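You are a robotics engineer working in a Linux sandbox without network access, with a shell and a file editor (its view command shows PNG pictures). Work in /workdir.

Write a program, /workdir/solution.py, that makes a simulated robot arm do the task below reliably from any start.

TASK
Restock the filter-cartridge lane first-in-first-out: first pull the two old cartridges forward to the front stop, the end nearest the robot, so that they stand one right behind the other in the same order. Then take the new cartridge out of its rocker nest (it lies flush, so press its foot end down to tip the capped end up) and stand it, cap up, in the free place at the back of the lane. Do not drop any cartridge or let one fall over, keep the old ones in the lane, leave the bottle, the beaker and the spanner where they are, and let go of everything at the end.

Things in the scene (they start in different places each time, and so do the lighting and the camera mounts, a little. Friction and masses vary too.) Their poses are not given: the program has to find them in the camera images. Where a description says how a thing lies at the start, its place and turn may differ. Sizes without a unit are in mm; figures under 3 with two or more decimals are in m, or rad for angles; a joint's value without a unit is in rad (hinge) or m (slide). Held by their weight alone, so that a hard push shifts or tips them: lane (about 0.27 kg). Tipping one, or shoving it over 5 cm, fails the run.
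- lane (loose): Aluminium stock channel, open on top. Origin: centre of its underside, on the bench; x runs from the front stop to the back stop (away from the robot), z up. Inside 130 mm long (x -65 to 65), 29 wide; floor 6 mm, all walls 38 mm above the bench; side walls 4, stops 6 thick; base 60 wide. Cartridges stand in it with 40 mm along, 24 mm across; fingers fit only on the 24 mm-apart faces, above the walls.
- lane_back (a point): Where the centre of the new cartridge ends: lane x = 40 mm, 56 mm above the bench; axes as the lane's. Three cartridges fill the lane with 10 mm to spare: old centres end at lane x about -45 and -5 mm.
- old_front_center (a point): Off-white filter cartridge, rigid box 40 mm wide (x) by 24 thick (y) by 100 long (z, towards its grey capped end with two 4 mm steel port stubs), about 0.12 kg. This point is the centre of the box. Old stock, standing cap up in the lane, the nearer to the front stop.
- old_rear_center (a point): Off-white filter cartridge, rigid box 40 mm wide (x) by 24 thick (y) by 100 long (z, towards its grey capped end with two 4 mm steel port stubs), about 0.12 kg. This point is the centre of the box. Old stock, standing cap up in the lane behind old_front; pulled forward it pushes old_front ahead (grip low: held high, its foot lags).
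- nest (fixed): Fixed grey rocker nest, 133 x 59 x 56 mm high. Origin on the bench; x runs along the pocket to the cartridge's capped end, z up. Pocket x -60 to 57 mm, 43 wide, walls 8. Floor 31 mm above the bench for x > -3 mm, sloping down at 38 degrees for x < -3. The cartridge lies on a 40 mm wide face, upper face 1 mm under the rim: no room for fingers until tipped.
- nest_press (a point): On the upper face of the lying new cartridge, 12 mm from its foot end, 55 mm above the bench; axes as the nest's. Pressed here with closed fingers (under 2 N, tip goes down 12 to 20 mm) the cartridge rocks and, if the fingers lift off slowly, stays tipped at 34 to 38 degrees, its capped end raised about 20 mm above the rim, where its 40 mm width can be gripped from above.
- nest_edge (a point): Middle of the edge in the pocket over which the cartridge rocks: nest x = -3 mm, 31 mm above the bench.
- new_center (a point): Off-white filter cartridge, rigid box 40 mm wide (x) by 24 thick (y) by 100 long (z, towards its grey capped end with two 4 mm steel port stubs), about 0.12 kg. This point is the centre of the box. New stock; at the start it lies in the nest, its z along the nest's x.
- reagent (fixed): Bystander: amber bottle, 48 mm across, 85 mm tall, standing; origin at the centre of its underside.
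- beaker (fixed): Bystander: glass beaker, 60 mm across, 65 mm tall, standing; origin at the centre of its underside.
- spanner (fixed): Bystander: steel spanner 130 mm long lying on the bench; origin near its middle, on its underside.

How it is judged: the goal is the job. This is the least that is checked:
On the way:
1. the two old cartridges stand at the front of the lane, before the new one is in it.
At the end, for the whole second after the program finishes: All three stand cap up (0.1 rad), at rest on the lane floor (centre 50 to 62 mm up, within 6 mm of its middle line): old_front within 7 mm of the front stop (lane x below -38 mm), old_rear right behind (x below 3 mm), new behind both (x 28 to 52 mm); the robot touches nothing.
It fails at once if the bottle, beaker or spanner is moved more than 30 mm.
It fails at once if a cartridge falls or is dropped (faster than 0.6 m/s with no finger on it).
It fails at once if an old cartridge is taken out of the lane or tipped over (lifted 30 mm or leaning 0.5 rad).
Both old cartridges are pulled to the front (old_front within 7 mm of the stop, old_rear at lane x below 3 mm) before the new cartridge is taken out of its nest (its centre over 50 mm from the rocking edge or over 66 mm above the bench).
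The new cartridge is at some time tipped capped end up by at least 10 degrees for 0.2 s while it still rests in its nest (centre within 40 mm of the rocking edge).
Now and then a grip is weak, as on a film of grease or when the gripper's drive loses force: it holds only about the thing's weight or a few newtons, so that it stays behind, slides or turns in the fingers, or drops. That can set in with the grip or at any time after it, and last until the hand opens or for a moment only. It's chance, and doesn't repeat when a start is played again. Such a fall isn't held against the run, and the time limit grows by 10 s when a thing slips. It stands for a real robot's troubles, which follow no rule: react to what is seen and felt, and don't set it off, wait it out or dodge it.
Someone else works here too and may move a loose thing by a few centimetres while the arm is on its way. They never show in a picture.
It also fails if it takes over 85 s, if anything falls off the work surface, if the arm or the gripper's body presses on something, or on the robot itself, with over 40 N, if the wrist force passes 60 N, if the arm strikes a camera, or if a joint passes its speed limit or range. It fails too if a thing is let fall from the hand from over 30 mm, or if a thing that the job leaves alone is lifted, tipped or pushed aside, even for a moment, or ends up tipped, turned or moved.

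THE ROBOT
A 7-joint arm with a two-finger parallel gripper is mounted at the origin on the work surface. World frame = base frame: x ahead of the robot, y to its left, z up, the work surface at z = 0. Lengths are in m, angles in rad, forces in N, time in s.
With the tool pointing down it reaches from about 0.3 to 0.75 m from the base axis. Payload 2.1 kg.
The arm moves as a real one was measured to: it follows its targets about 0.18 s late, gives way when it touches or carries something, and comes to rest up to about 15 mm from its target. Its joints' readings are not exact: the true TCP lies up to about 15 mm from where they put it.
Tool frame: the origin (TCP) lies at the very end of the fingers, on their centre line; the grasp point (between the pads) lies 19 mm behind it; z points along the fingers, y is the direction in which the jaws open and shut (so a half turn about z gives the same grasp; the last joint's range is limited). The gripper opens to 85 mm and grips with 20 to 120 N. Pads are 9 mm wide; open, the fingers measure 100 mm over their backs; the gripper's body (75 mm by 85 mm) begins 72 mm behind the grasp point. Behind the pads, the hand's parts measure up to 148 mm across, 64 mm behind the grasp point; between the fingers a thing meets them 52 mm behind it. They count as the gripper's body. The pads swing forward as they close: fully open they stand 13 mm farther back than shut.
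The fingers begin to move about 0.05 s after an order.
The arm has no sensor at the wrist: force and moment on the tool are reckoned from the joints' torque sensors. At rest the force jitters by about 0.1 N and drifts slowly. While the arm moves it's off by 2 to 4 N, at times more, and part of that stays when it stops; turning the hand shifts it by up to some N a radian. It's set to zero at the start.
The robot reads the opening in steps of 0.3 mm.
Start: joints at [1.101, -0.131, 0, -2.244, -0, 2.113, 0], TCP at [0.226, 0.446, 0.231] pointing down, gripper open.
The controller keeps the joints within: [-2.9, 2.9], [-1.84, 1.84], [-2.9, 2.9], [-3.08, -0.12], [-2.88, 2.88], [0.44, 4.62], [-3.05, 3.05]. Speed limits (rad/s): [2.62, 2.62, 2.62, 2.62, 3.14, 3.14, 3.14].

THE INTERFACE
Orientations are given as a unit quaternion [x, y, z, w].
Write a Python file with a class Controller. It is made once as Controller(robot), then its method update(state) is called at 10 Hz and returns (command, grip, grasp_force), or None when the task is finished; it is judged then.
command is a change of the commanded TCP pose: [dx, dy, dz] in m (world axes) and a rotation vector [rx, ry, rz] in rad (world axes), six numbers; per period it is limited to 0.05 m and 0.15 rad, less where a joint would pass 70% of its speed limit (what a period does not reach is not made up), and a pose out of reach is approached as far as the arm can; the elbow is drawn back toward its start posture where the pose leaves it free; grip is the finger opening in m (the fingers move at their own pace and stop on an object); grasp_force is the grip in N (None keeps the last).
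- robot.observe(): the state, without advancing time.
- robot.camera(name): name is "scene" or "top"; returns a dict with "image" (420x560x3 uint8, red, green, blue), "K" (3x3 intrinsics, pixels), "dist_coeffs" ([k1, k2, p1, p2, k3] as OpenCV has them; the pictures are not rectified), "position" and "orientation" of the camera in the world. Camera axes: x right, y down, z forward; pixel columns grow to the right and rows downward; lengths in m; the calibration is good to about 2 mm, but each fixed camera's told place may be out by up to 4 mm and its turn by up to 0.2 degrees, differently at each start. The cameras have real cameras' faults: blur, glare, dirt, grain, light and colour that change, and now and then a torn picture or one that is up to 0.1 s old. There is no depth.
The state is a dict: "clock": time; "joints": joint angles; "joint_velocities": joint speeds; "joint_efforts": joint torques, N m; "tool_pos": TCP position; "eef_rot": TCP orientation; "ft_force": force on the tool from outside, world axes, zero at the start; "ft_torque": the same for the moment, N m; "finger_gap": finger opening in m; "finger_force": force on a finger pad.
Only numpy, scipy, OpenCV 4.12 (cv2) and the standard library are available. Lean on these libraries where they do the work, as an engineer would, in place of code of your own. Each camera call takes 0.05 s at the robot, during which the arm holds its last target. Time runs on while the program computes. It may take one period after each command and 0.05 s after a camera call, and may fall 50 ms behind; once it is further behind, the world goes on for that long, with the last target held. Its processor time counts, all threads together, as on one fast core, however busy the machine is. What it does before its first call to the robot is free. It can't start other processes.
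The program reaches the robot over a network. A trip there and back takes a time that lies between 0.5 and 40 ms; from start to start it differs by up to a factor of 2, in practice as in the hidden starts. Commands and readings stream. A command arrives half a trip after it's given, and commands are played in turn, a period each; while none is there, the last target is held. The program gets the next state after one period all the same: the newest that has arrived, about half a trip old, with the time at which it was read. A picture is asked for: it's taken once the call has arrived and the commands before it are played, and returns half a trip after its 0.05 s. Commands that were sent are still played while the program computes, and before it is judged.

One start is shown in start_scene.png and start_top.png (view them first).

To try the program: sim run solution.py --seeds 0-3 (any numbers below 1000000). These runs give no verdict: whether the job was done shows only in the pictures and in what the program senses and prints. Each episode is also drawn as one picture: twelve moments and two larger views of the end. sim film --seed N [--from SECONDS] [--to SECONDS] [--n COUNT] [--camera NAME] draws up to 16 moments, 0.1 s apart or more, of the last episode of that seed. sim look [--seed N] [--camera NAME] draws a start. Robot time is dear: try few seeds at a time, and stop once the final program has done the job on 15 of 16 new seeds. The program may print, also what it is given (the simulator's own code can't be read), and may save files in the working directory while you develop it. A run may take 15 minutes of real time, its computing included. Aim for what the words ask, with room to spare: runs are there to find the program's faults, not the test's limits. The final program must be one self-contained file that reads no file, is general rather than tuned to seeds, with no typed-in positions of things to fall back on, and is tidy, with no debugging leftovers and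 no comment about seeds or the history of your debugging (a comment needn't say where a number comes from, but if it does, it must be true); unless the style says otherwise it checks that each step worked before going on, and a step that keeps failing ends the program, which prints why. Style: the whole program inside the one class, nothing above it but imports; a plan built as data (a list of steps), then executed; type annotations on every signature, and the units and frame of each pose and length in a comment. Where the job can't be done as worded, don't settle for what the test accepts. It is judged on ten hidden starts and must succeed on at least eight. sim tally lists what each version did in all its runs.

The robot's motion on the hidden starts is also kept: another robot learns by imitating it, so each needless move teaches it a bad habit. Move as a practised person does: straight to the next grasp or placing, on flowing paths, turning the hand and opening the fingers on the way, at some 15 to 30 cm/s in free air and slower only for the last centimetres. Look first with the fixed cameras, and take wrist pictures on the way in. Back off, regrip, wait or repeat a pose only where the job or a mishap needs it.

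View /workdir/start_scene.png

View /workdir/start_top.png

```bash
cd /workdir; ls -la; sim --help; sim run --help; sim look --help; sim film --help; nproc; python3 -c "import scipy,numpy,cv2;print(scipy.__version__,numpy.__version__,cv2.__version__)"; pip list 2>/dev/null
```

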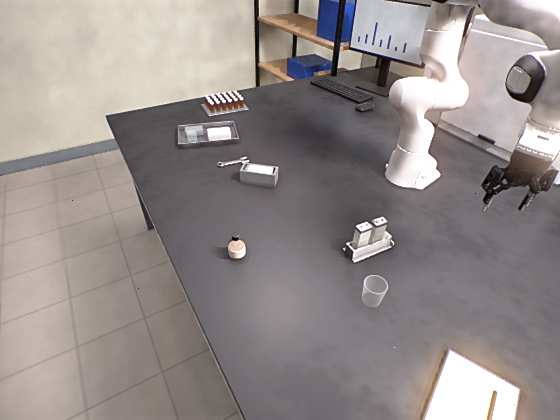

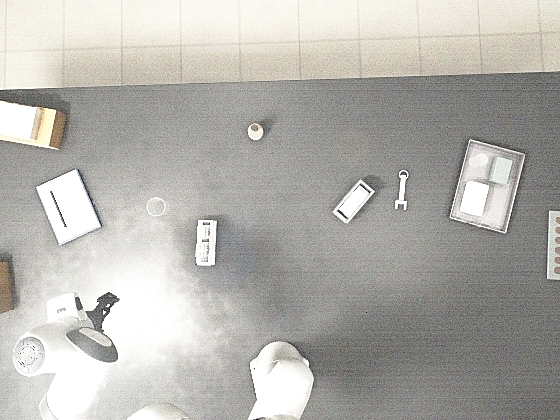

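```text
total 736
drwxr-xr-x  3 agent agent   4096 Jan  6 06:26 .
drwxr-xr-x 23 root  root    4096 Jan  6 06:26 ..
drwxr-xr-x  2 agent agent   4096 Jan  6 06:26 pics
-rw-r--r--  1 agent agent 253029 Jan  1  1970 start_scene.png
-rw-r--r--  1 agent agent 483593 Jan  1  1970 start_top.png
usage: sim [-h] {run,look,film,tally} ...

positional arguments:
  {run,look,film,tally}

options:
  -h, --help            show this help message and exit
usage: sim run [-h] [--seeds SEEDS] [--film] program

positional arguments:
  program

options:
  -h, --help     show this help message and exit
  --seeds SEEDS
  --film
usage: sim look [-h] [--seed SEED] [--camera CAMERA]

options:
  -h, --help       show this help message and exit
  --seed SEED
  --camera CAMERA
usage: sim film [-h] [--seed SEED] [--from START] [--to STOP] [--n N]
                [--camera CAMERA]

options:
  -h, --help       show this help message and exit
  --seed SEED
  --from START
  --to STOP
  --n N
  --camera CAMERA
4
1.16.1 2.3.5 4.12.0
```

```bash
cd /workdir; mkdir -p dev data; cat > dev/probe.py <<'E'
import numpy as np, pickle, time, os
class Controller:
    def __init__(self, robot):
        self.r=robot
    def update(self,s):
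        out={'state':s,'top':[], 'scene':[]}
        for i in range(4):
            for c in('top','scene'):
                out[c].append(self.r.camera(c))
        n=len([f for f in os.listdir('/workdir/data') if f.startswith('probe')])
        pickle.dump(out,open('/workdir/data/probe%02d.pkl'%n,'wb'))
        print(n,s)
        for c in('top','scene'):
            print({k:v for k,v in out[c][0].items() if k!='image'})
        return None
E
time sim run dev/probe.py --seeds 0-1; ls pics data; sim look --seed 2; sim tally
```

```text
seed 0: ran (1.87 s)
  peaks (forces smoothed over 0.04 s; joint_speed as a share of its limit): {'wrist_N': 0.05, 'joint_speed': 0.0}
  printed:
    1 {'clock': 0.0, 'joints': array([ 1.10099898e+00, -1.32076924e-01, -6.13392526e-05, -2.24290675e+00,
           -8.25575759e-08,  2.11249776e+00,  2.38496381e-06]), 'joint_velocities': array([-3.37375607e-03, -1.03337847e-03, -2.73321424e-03,  9.38799226e-05,
            1.61806576e-03,  4.98529541e-03,  4.68078473e-04]), 'joint_efforts': array([-1.73042505e-02, -2.61439719e+01, -1.41258453e-01,  2.28927589e+01,
            6.81015229e-01,  2.31728498e+00,  1.42834404e-01]), 'tool_pos': array([0.22657666, 0.4462055 , 0.23215398]), 'eef_rot': array([ 8.52279560e-01,  5.23085898e-01,  7.08677571e-04, -4.39650121e-04]), 'ft_force': array([0., 0., 0.]), 'ft_torque': array([-0.00301524, -0.00195037, -0.0045354 ]), 'finger_force': 0.0, 'finger_gap': 0.08547}
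    {'K': array([[425.915 ,   0.    , 276.805 ],
           [  0.    , 425.915 , 189.9875],
           [  0.    ,   0.    ,   1.    ]]), 'dist_coeffs': array([0., 0., 0., 0., 0.]), 'position': array([ 0.47455277, -0.02864886,  1.38932201]), 'orientation': array([-0.70459785,  0.70874741, -0.0253682 ,  0.02398812])}
    {'K': array([[342.83375,   0.     , 279.4825 ],
           [  0.     , 342.37875, 208.345  ],
           [  0.     ,   0.     ,   1.     ]]), 'dist_coeffs': array([-0.05131,  0.06301, -0.00028,  0.00131, -0.0217 ]), 'position': array([0.99158544, 0.72252594, 0.76039105]), 'orientation': array([ 0.23529424,  0.8731472 , -0.41120236, -0.11473102])}
seed 1: ran (1.87 s)
  peaks (forces smoothed over 0.04 s; joint_speed as a share of its limit): {'wrist_N': 0.05, 'joint_speed': 0.0}
  printed:
    0 {'clock': 0.0, 'joints': array([ 1.10100039e+00, -1.32075633e-01, -6.33036508e-05, -2.24290815e+00,
            3.15350634e-07,  2.11250148e+00, -3.99209110e-07]), 'joint_velocities': array([-0.00287534,  0.00023242,  0.00376959,  0.00304249,  0.00204591,
            0.00239813,  0.00144457]), 'joint_efforts': array([-1.38830952e-02, -2.61185153e+01, -1.29020516e-01,  2.29230622e+01,
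            7.03691685e-01,  2.32706211e+00,  1.42435821e-01]), 'tool_pos': array([0.22657698, 0.44620577, 0.23215302]), 'eef_rot': array([ 8.52279026e-01,  5.23086767e-01,  7.08961553e-04, -4.40174627e-04]), 'ft_force': array([0., 0., 0.]), 'ft_torque': array([ 0.00447558, -0.01023991,  0.00302958]), 'finger_force': 0.0, 'finger_gap': 0.08547}
    {'K': array([[425.915 ,   0.    , 276.805 ],
           [  0.    , 425.915 , 189.9875],
           [  0.    ,   0.    ,   1.    ]]), 'dist_coeffs': array([0., 0., 0., 0., 0.]), 'position': array([ 0.4595203 , -0.01883128,  1.41196939]), 'orientation': array([-0.69936821,  0.7136969 , -0.02728502,  0.02786348])}
    {'K': array([[342.83375,   0.     , 279.4825 ],
           [  0.     , 342.37875, 208.345  ],
           [  0.     ,   0.     ,   1.     ]]), 'dist_coeffs': array([-0.05131,  0.06301, -0.00028,  0.00131, -0.0217 ]), 'position': array([0.99351363, 0.70052798, 0.7239319 ]), 'orientation': array([ 0.24440939,  0.86882988, -0.41366078, -0.11951337])}
2 run
data:
probe00.pkl
probe01.pkl

pics:
picture: /workdir/pics/look_1.png
version 1, dev/probe.py: 2 runs, on seeds 0-1; peak wrist force 0 N, highest fall 0 mm
The program as it stands hasn't run.

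real	0m3.742s
user	0m0.017s
sys	0m0.008s
```

```bash
cd /workdir; for s in 3 4 5 6; do sim look --seed $s --camera top; done; ls -la pics; python3 -c "
import cv2,glob
for f in glob.glob('pics/*'): print(f,cv2.imread(f).shape)"
```

View /workdir/pics/look_1.png

```text
picture: /workdir/pics/look_2.png
picture: /workdir/pics/look_3.png
picture: /workdir/pics/look_4.png
picture: /workdir/pics/look_5.png
total 1668
drwxr-xr-x 2 agent agent   4096 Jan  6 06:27 .
drwxr-xr-x 5 agent agent   4096 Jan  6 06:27 ..
-rw-r--r-- 1 agent agent 271514 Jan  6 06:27 look_1.png
-rw-r--r-- 1 agent agent 357094 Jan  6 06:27 look_2.png
-rw-r--r-- 1 agent agent 260180 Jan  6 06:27 look_3.png
-rw-r--r-- 1 agent agent 205922 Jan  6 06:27 look_4.png
-rw-r--r-- 1 agent agent 590468 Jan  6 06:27 look_5.png
pics/look_5.png (420, 560, 3)
pics/look_4.png (420, 560, 3)
pics/look_3.png (420, 560, 3)
pics/look_1.png (420, 560, 3)
pics/look_2.png (420, 560, 3)
```

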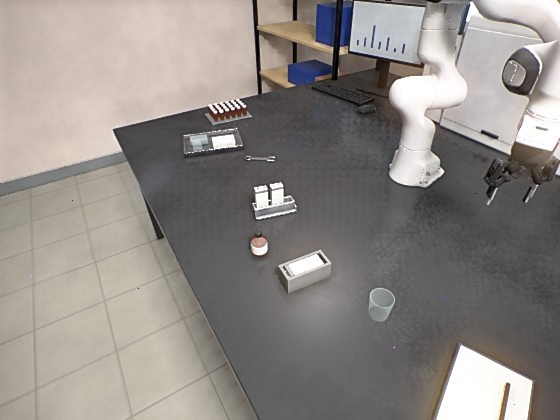

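```bash
cd /workdir; cat > dev/probe.py <<'E'
import numpy as np, pickle, time, os
class Controller:
    def __init__(self, robot):
        self.r=robot
    def update(self,s):
        out={'state':s,'top':[], 'scene':[]}
        for i in range(3):
            for c in('top','scene'):
                out[c].append(self.r.camera(c))
        n='%.4f'%out['top'][0]['position'][0]
        pickle.dump(out,open('/workdir/data/p_%s.pkl'%n,'wb'))
        print(n)
        return None
E
sim run dev/probe.py --seeds 2-15 > /tmp/o; python3 - <<'E'
import re,os
t=open('/tmp/o').read()
for s,n in re.findall(r'seed (\d+):.*?printed:\s+([\d.]+)',t,re.S): os.rename(f'data/p_{n}.pkl','data/s%02d.pkl'%int(s))
os.rename('data/probe01.pkl','data/s00.pkl');os.rename('data/probe00.pkl','data/s01.pkl')
import pickle,numpy as np,cv2
for c in('top','scene'):
    ims=[pickle.load(open('data/s%02d.pkl'%i,'rb'))[c][0]['image'][...,::-1] for i in range(16)]
    cv2.imwrite(f'/tmp/{c}.png',np.vstack([np.hstack(ims[4*i:4*i+4]) for i in range(4)]))
E
ls data
```

View /tmp/top.png

View /tmp/scene.png

```text
s00.pkl
s01.pkl
s02.pkl
s03.pkl
s04.pkl
s05.pkl
s06.pkl
s07.pkl
s08.pkl
s09.pkl
s10.pkl
s11.pkl
s12.pkl
s13.pkl
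s14.pkl
s15.pkl
```

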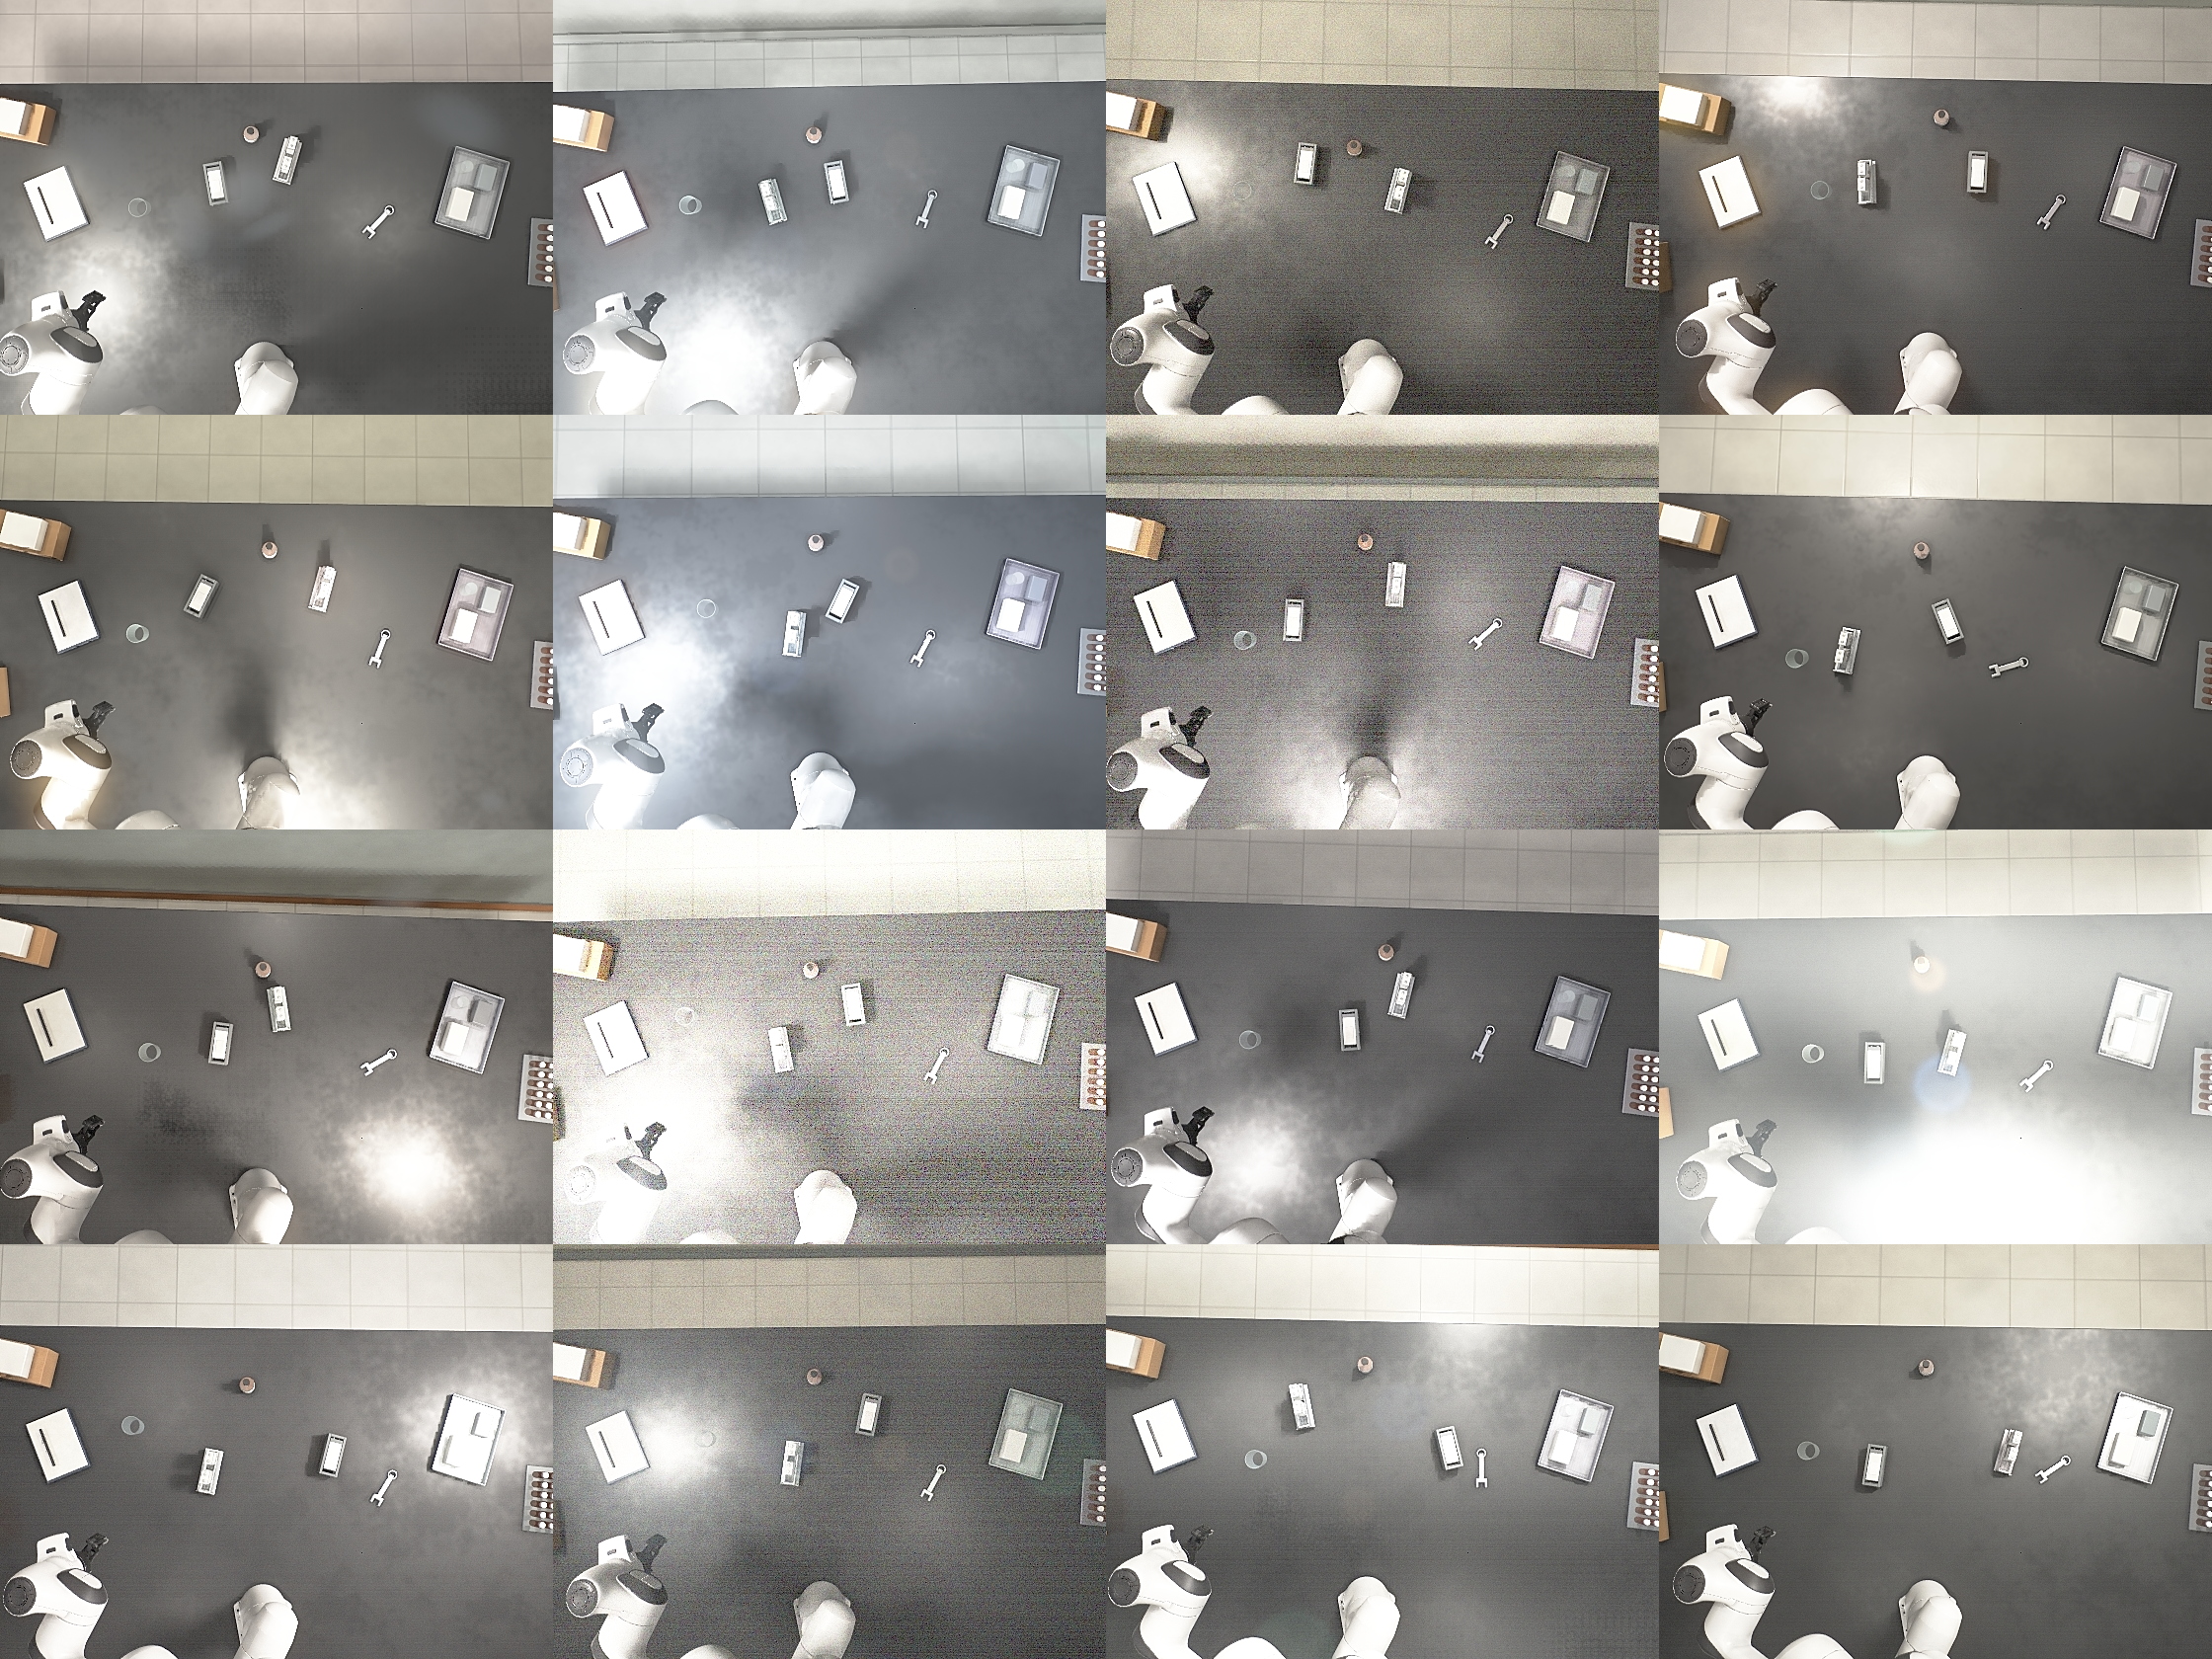

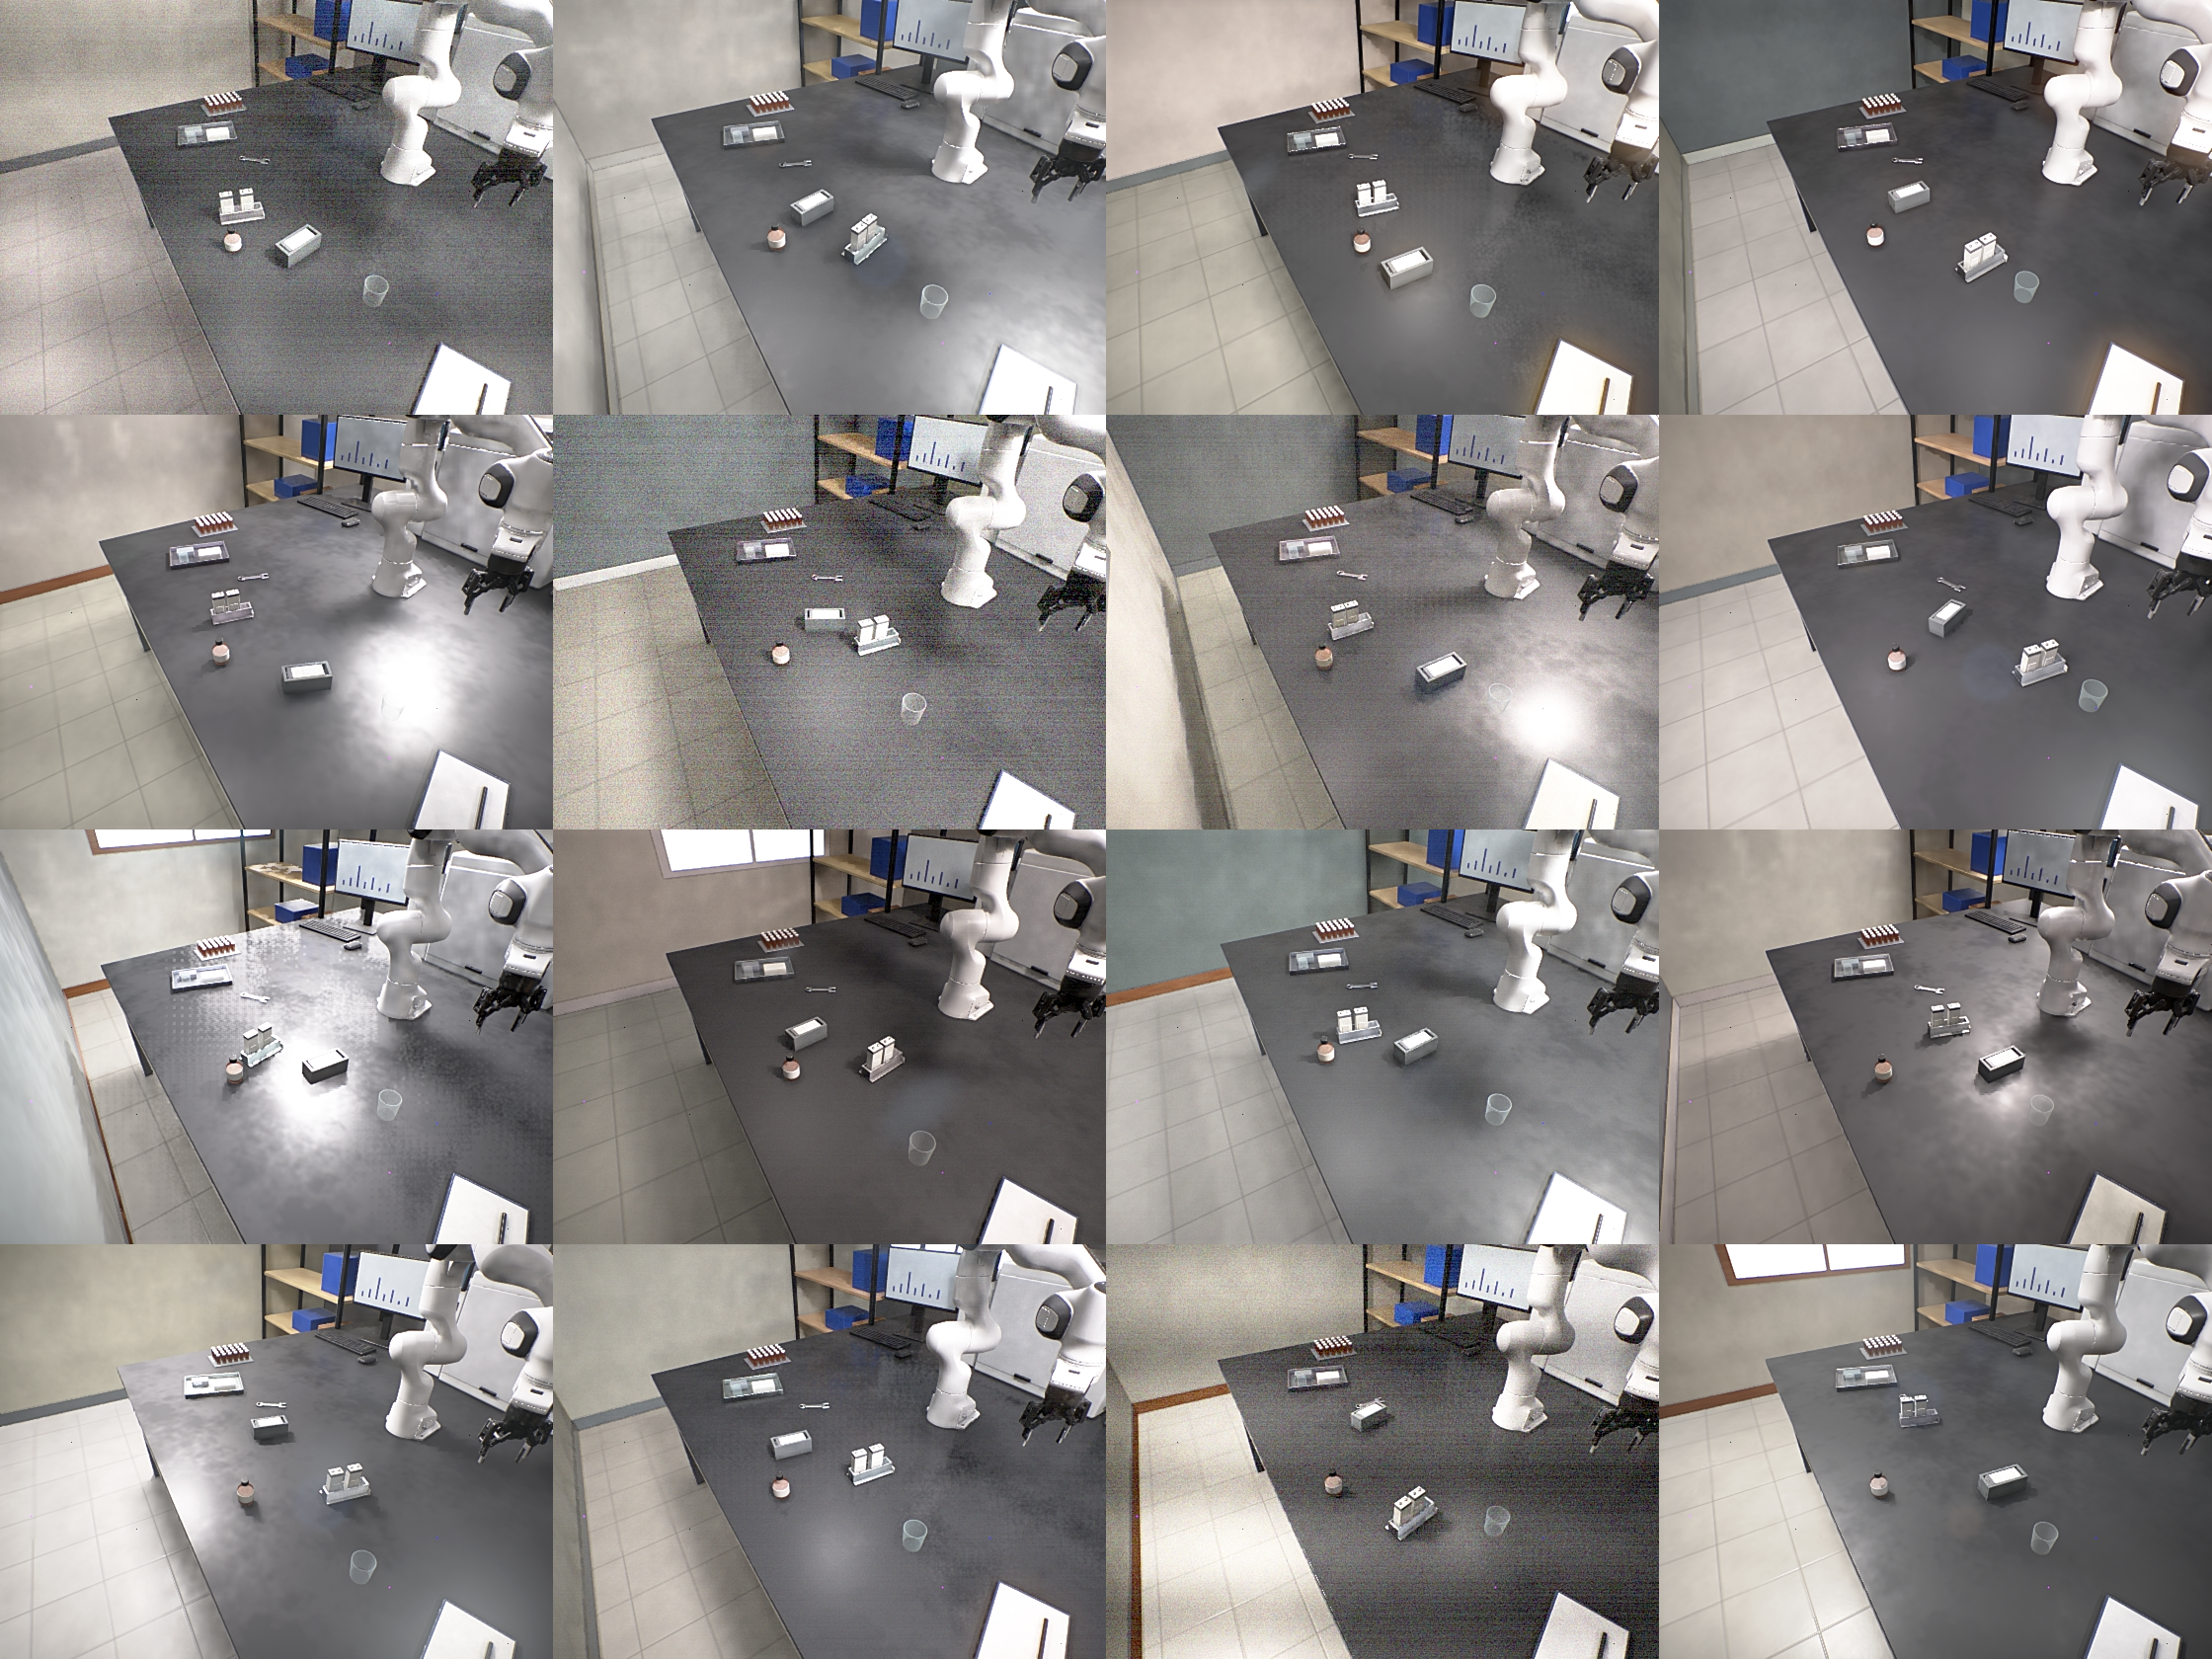

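```bash
cd /workdir; cat > dev/common.py <<'E'
import pickle,numpy as np,cv2
from scipy.spatial.transform import Rotation as R
def load(i): return pickle.load(open('/workdir/data/s%02d.pkl'%i,'rb'))
def proj(c,P):
    Rm=R.from_quat(c['orientation']).as_matrix()
    P=(np.asarray(P,float).reshape(-1,3)-c['position'])@Rm
    return cv2.projectPoints(P,np.zeros(3),np.zeros(3),c['K'],c['dist_coeffs'])[0][:,0]
def back(c,uv,z):
    Rm=R.from_quat(c['orientation']).as_matrix()
    n=cv2.undistortPoints(np.array([[uv]],float),c['K'],c['dist_coeffs'])[0,0]
    d=Rm@np.r_[n,1]; return c['position']+d*(z-c['position'][2])/d[2]
def crop(im,uv,h=40,s=5):
    p=cv2.getRectSubPix(im.astype(np.uint8),(2*h,2*h),(round(uv[0])-.5,round(uv[1])-.5))
    return cv2.resize(p,None,fx=s,fy=s,interpolation=cv2.INTER_CUBIC)[...,::-1]
k=2240/2212
LANE=[(289,160),(772,200),(1401,190),(1867,182),(322,588),(795,633),(1396,584),(1847,650),(279,1008),(781,1049),(1402,995),(1952,1050),(209,1471),(792,1462),(1301,1406),(2008,1452)]
NEST=[(215,183),(837,181),(1305,162),(1977,172),(201,596),(842,600),(1294,620),(1948,621),(220,1043),(853,1003),(1350,1029),(1874,1062),(333,1455),(869,1415),(1447,1448),(1874,1466)]
def rough(i,L):
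    u,v=L[i]; return back(load(i)['top'][0],(u*k%560,v*k%420),0.04)
E
cd dev; python3 - <<'E'
from common import *
for nm,L in(('lane',LANE),('nest',NEST)):
    rows=[]
    for i in range(12):
        d=load(i);p=rough(i,L);print(nm,i,p.round(3))
        rows.append(np.hstack([crop(np.mean([x['image'] for x in d[c]],0),proj(d[c][0],p)[0],36,5) for c in('top','scene')]))
    cv2.imwrite(f'/tmp/{nm}.png',np.vstack([np.hstack(rows[3*i:3*i+3]) for i in range(4)]))
E
```

View /tmp/lane.png

View /tmp/nest.png

```text
lane 0 [ 0.658 -0.083  0.04 ]
lane 1 [0.53  0.159 0.04 ]
lane 2 [ 0.564 -0.102  0.04 ]
lane 3 [0.562 0.21  0.04 ]
lane 4 [ 0.622 -0.172  0.04 ]
lane 5 [0.46  0.075 0.04 ]
lane 6 [ 0.632 -0.088  0.04 ]
lane 7 [0.403 0.262 0.04 ]
lane 8 [ 0.595 -0.055  0.04 ]
lane 9 [0.474 0.125 0.04 ]
lane 10 [ 0.619 -0.108  0.04 ]
lane 11 [ 0.458 -0.074  0.04 ]
nest 0 [0.585 0.156 0.04 ]
nest 1 [ 0.588 -0.054  0.04 ]
nest 2 [0.651 0.215 0.04 ]
nest 3 [ 0.604 -0.15   0.04 ]
nest 4 [0.59  0.226 0.04 ]
nest 5 [ 0.564 -0.079  0.04 ]
nest 6 [0.511 0.241 0.04 ]
nest 7 [ 0.506 -0.06   0.04 ]
nest 8 [0.477 0.133 0.04 ]
nest 9 [ 0.618 -0.114  0.04 ]
nest 10 [0.503 0.06  0.04 ]
nest 11 [0.421 0.182 0.04 ]
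```

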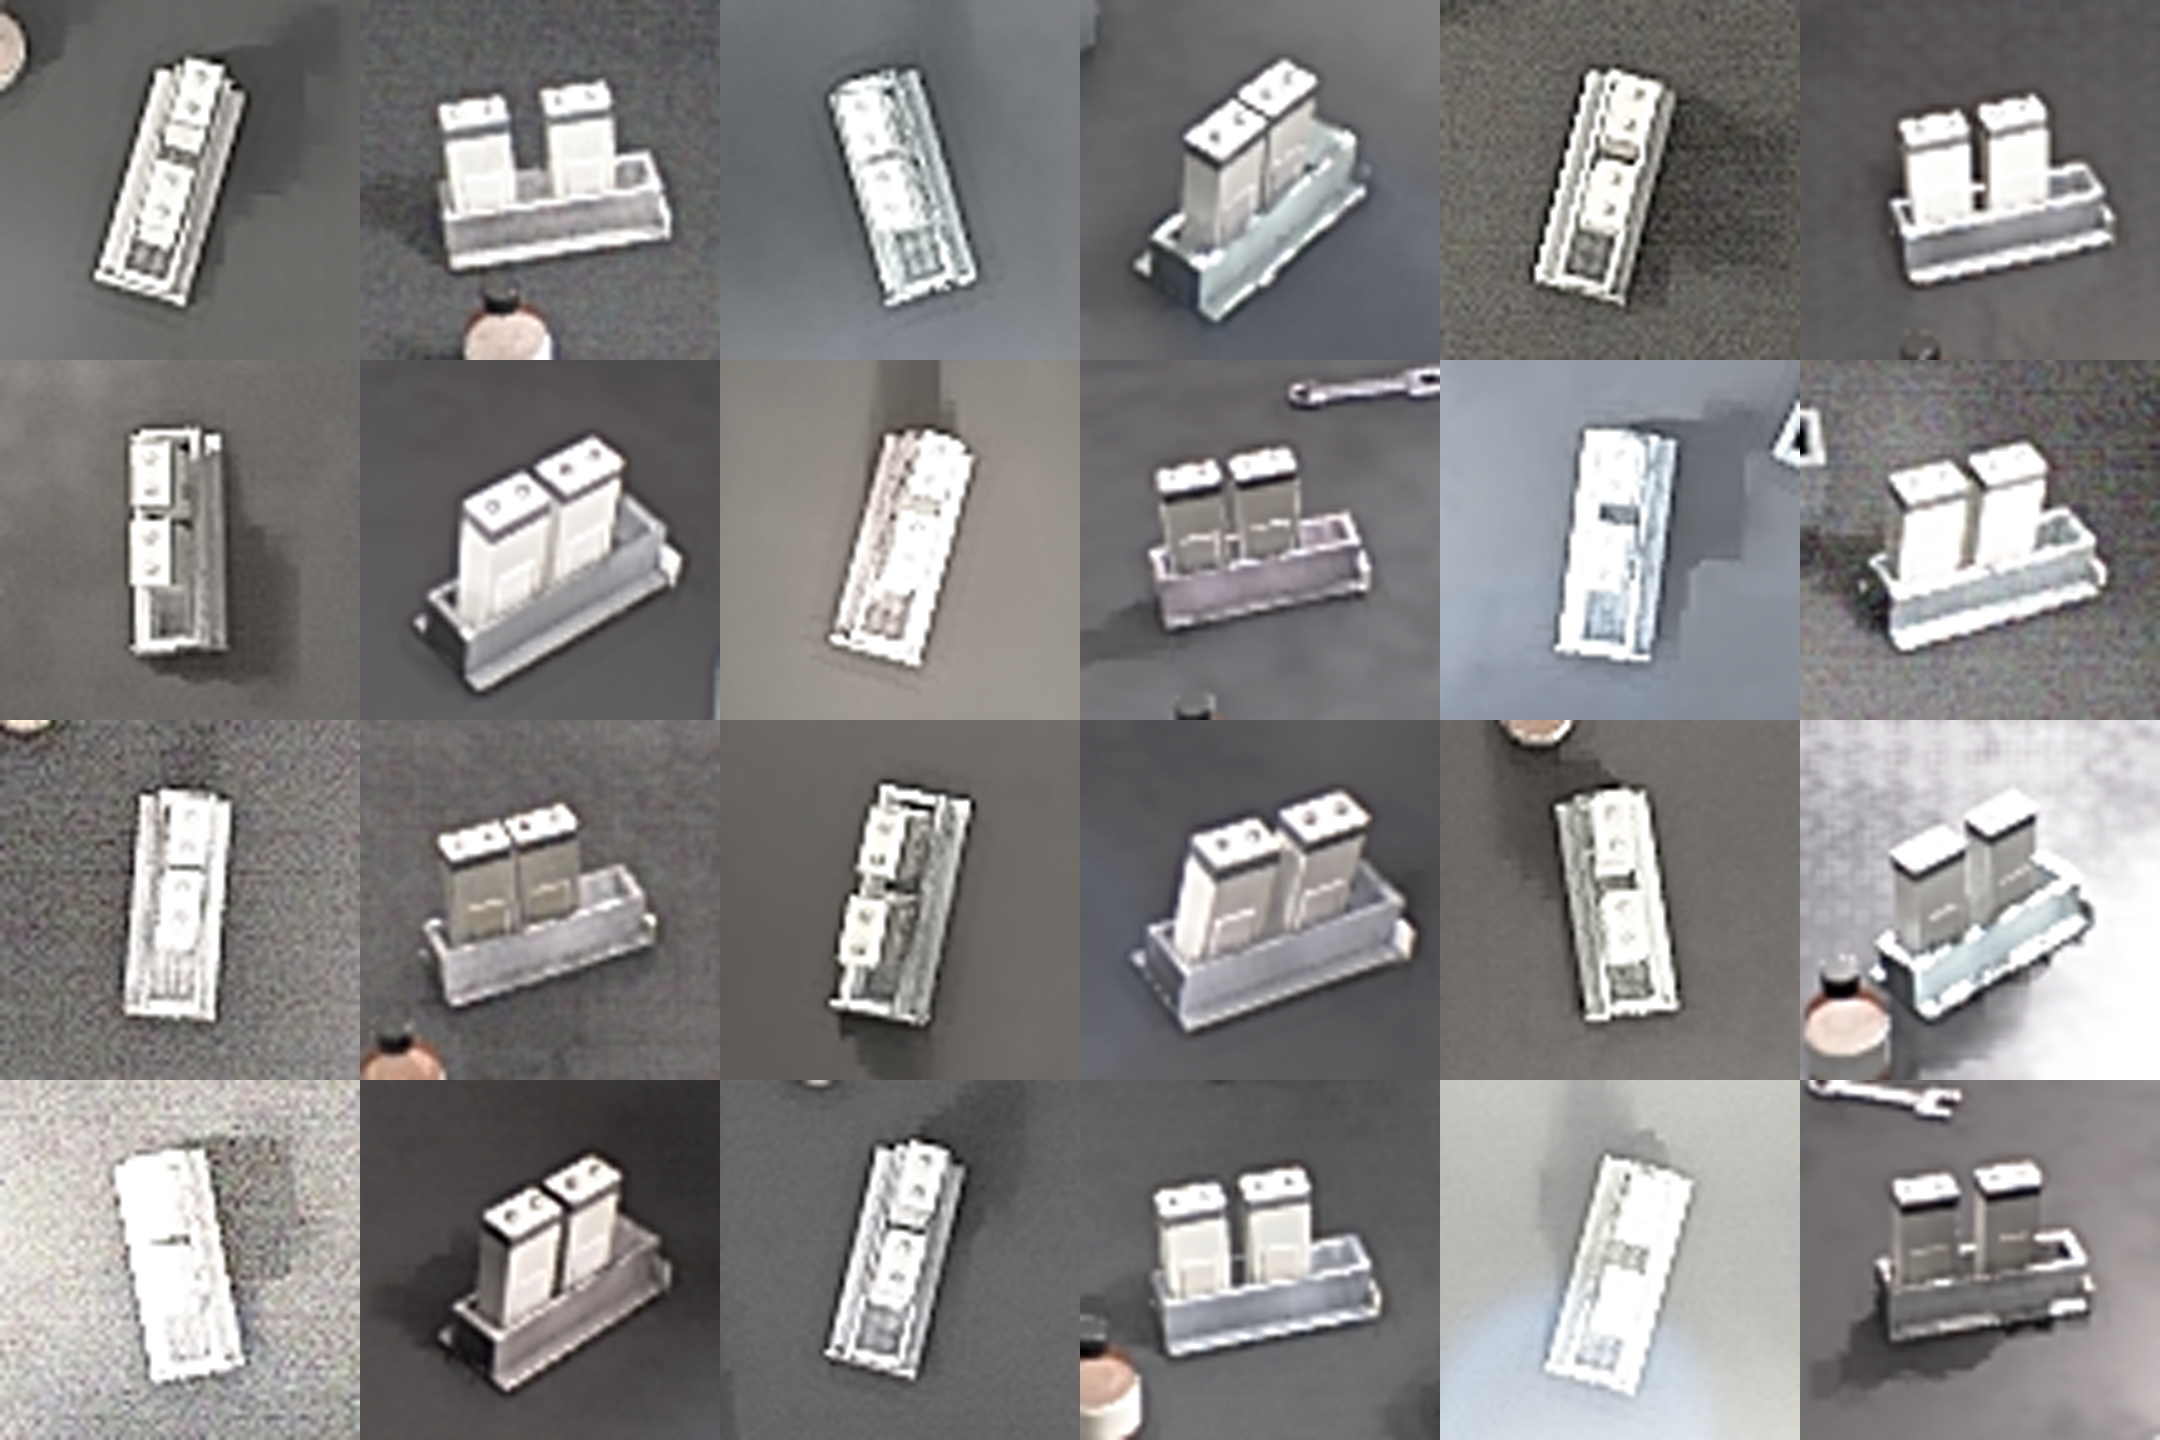

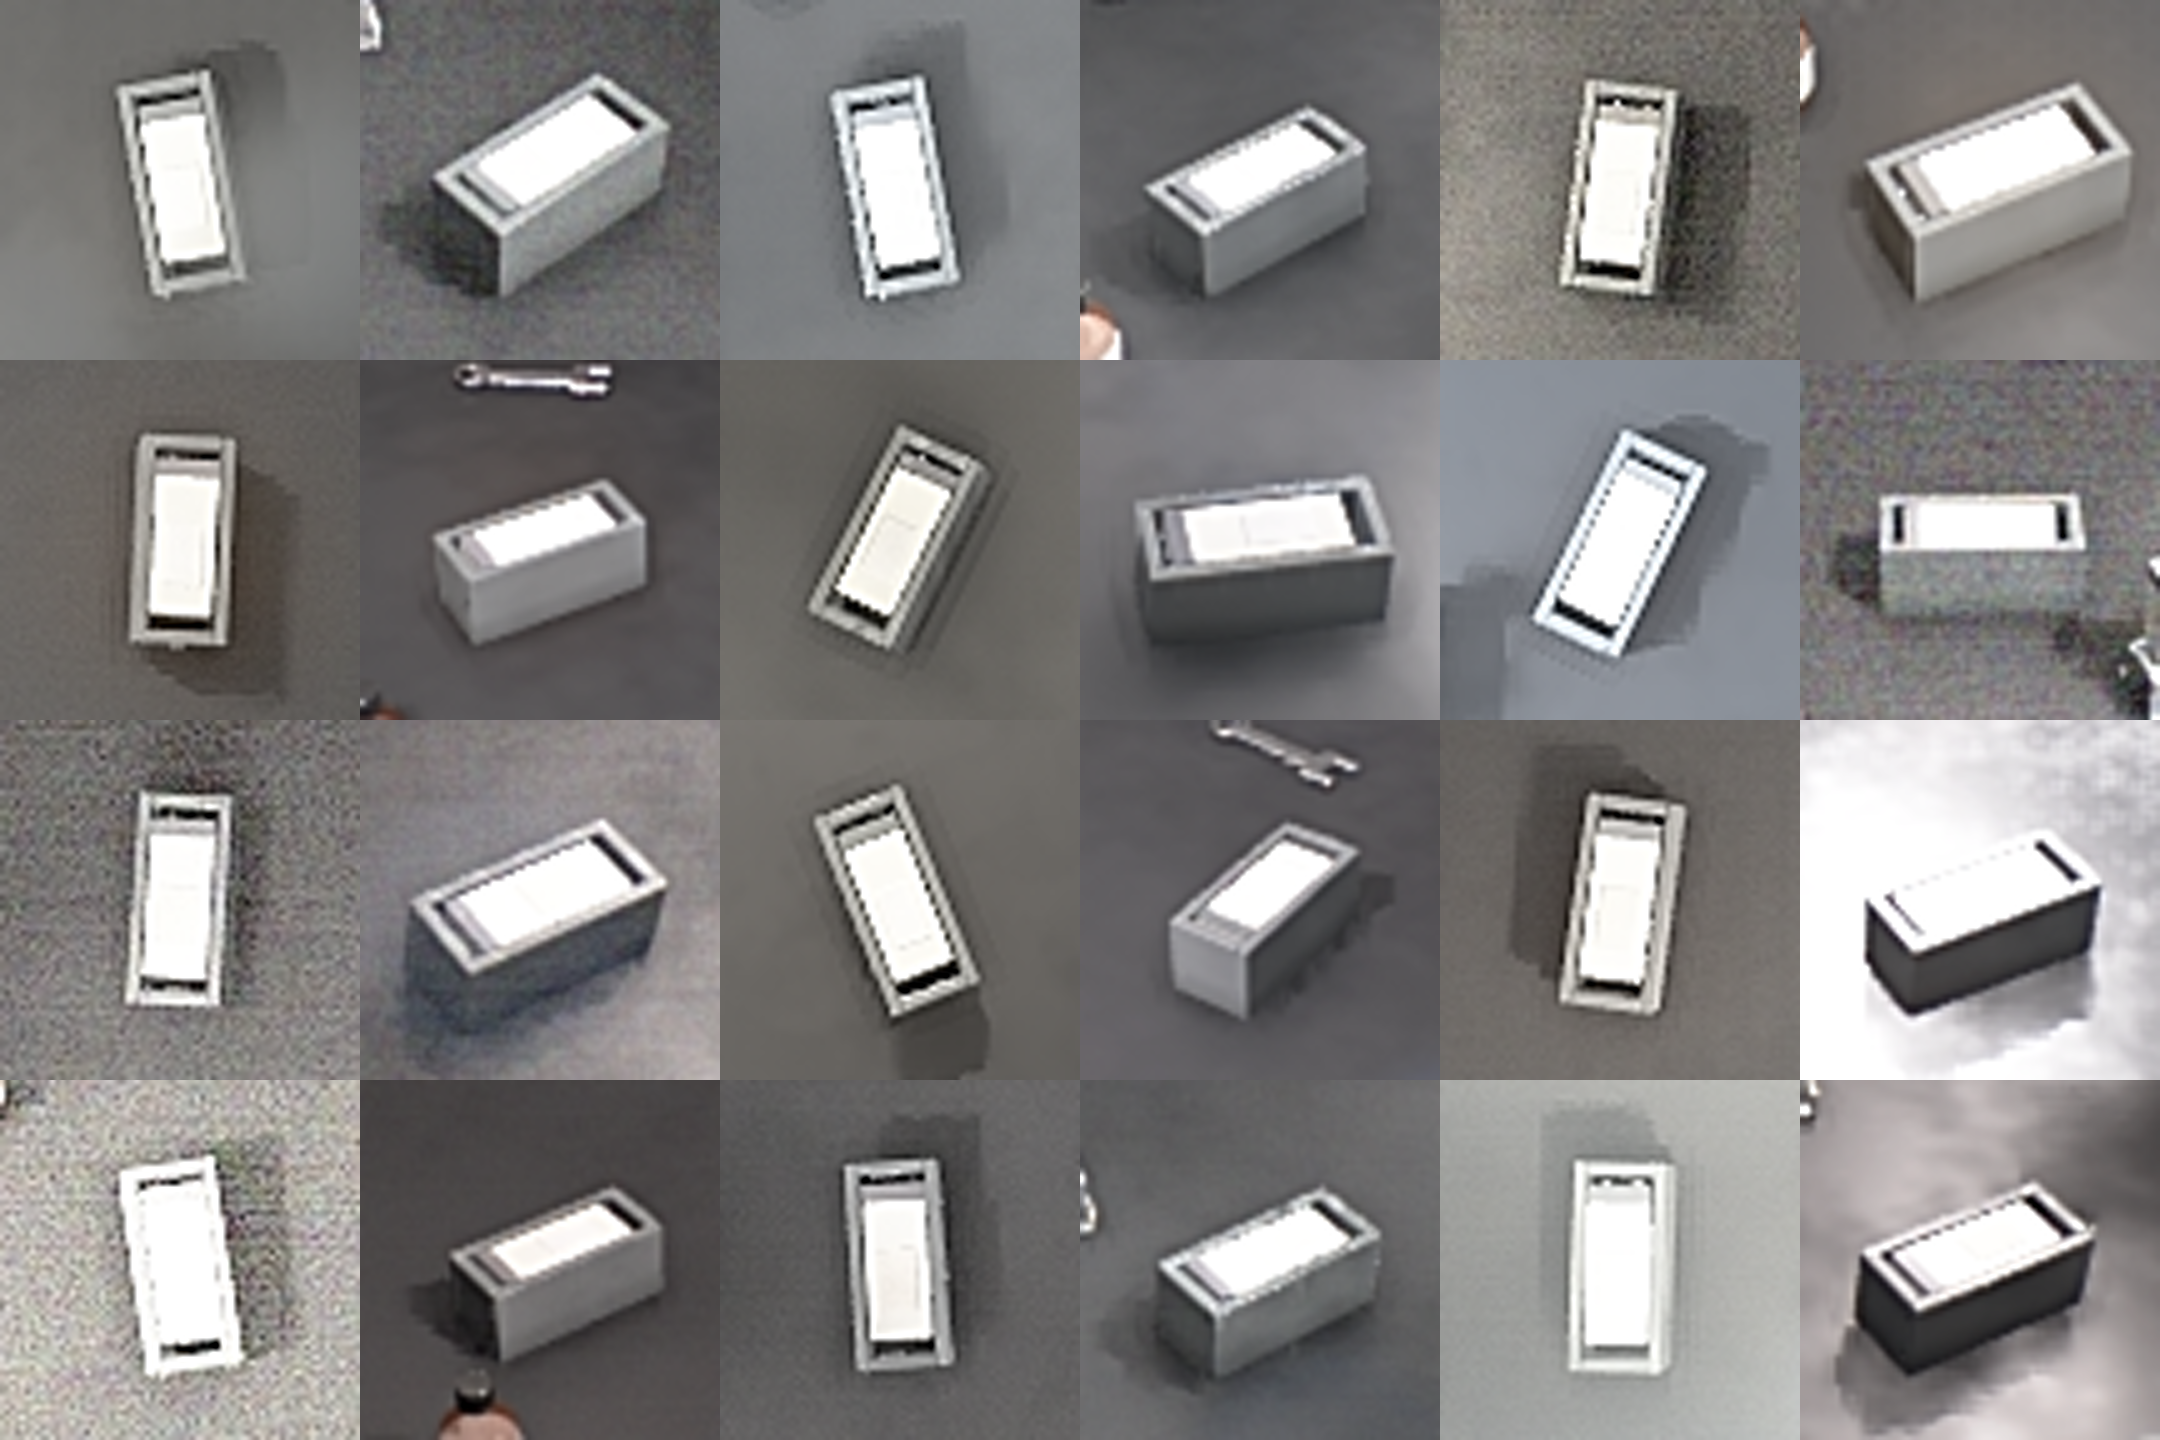

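```bash
cd /workdir; cat > dev/explore.py <<'E'
import numpy as np, pickle
from scipy.spatial.transform import Rotation as R
def ori(yaw,tilt=0): return R.from_euler('z',yaw)*R.from_euler('y',-tilt)*R.from_quat([1,0,0,0])
class Controller:
    def __init__(self, robot):
        self.r=robot; self.log=[]; self.shots=[]; self.g=self.run()
    def snap(self):
        self.shots.append({'state':self.r.observe(),**{c:[self.r.camera(c) for _ in range(2)] for c in('top','scene')}})
    def run(self):
        s=self.s; p=s['tool_pos'].copy(); q=R.from_quat(s['eef_rot'])
        self.snap()
        for P,Q,g in [([.42,.28,.16],ori(0),.085),([.55,.15,.15],ori(0),.06),([.62,-.12,.15],ori(0),.085),([.62,-.12,.135],ori(0),0.),([.45,-.2,.14],ori(0.3),.06),([.45,0,.14],ori(0,.8),.04),([.45,0,.14],ori(1.57),.06)]:
            P=np.array(P); rv=(Q*q.inv()).as_rotvec(); d=P-p
            n=int(max(np.linalg.norm(d)/.018,np.linalg.norm(rv)/.07,8))
            u=np.linspace(0,1,n+1); u=u**3*(10-15*u+6*u*u)
            for du in np.diff(u):
                p=p+d*du; self.cp=p
                yield np.r_[d*du,rv*du],g,40
            q=Q
            for i in range(10): yield np.zeros(6),g,40
            self.snap()
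            print(((self.s['tool_pos']-p)*1e3).round(1),((R.from_quat(self.s['eef_rot'])*q.inv()).as_rotvec()).round(4),self.s['ft_force'].round(1),self.s['finger_gap'],self.s['joints'].round(2))
        for ax in range(3):
          for sg in(1,-1):
            for i in range(8):
                c=np.zeros(6);c[ax]=sg*.001;p=p+c[:3];self.cp=p
                yield c,g,40
        pickle.dump((self.log,self.shots),open('/workdir/data/ex_%.4f.pkl'%self.shots[0]['top'][0]['position'][0],'wb'))
    def update(self,s):
        self.s=s
        c=next(self.g,None)
        self.log.append((s,c,self.cp))
        return c
E
sim run dev/explore.py --seeds 1; ls data pics
```

```text
seed 1: ran (24.84 s)
  peaks (forces smoothed over 0.04 s; joint_speed as a share of its limit): {'wrist_N': 2.07, 'joint_speed': 0.65}
  printed:
    [-3.8 -3.6  0.3] [0.0013 0.0081 0.0142] [-6.2  1.5 -0.7] 0.084952 [ 0.74 -0.04 -0.15 -2.33  0.    2.29  0.57]
    [-2.1 -2.9 -0.6] [-0.0099 -0.0146 -0.0158] [-5.7 -0.8 -0.1] 0.060088 [ 0.44  0.16 -0.17 -2.12  0.02  2.29  0.27]
    [-3.1  1.2  0.1] [-0.0068 -0.0099 -0.0172] [-5.5 -0.8  1.2] 0.084952 [-0.04  0.33 -0.16 -1.88  0.06  2.21 -0.21]
    [-5.1  4.   1.2] [ 0.0103  0.0047 -0.0111] [-5.6 -0.1  1.4] 0.0 [-0.11  0.35 -0.09 -1.88  0.05  2.22 -0.21]
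    [ 6.   1.8 -0.8] [ 0.0119  0.008  -0.0281] [-3.1 -2.2 -0.9] 0.060088 [-0.32 -0.   -0.09 -2.35  0.01  2.34 -0.69]
    [ 16.4 -45.6   4.8] [-0.038   0.1648  0.0753] [-6.3  0.7 -1.4] 0.039886 [ 0.69 -0.33 -0.66 -2.96  0.72  3.4  -0.86]
    [  9.5 -36.2   9.8] [-0.1293  0.0233  0.0413] [1.4 3.3 1. ] 0.060088 [ 0.   -0.12 -0.02 -2.46 -0.18  2.31 -1.5 ]
seed 1 drawn, picture: /workdir/pics/film_17_1.png
1 run
data:
ex_0.4595.pkl
s00.pkl
s01.pkl
s02.pkl
s03.pkl
s04.pkl
s05.pkl
s06.pkl
s07.pkl
s08.pkl
s09.pkl
s10.pkl
s11.pkl
s12.pkl
s13.pkl
s14.pkl
s15.pkl

pics:
film_17_1.png
look_1.png
look_2.png
look_3.png
look_4.png
look_5.png
```

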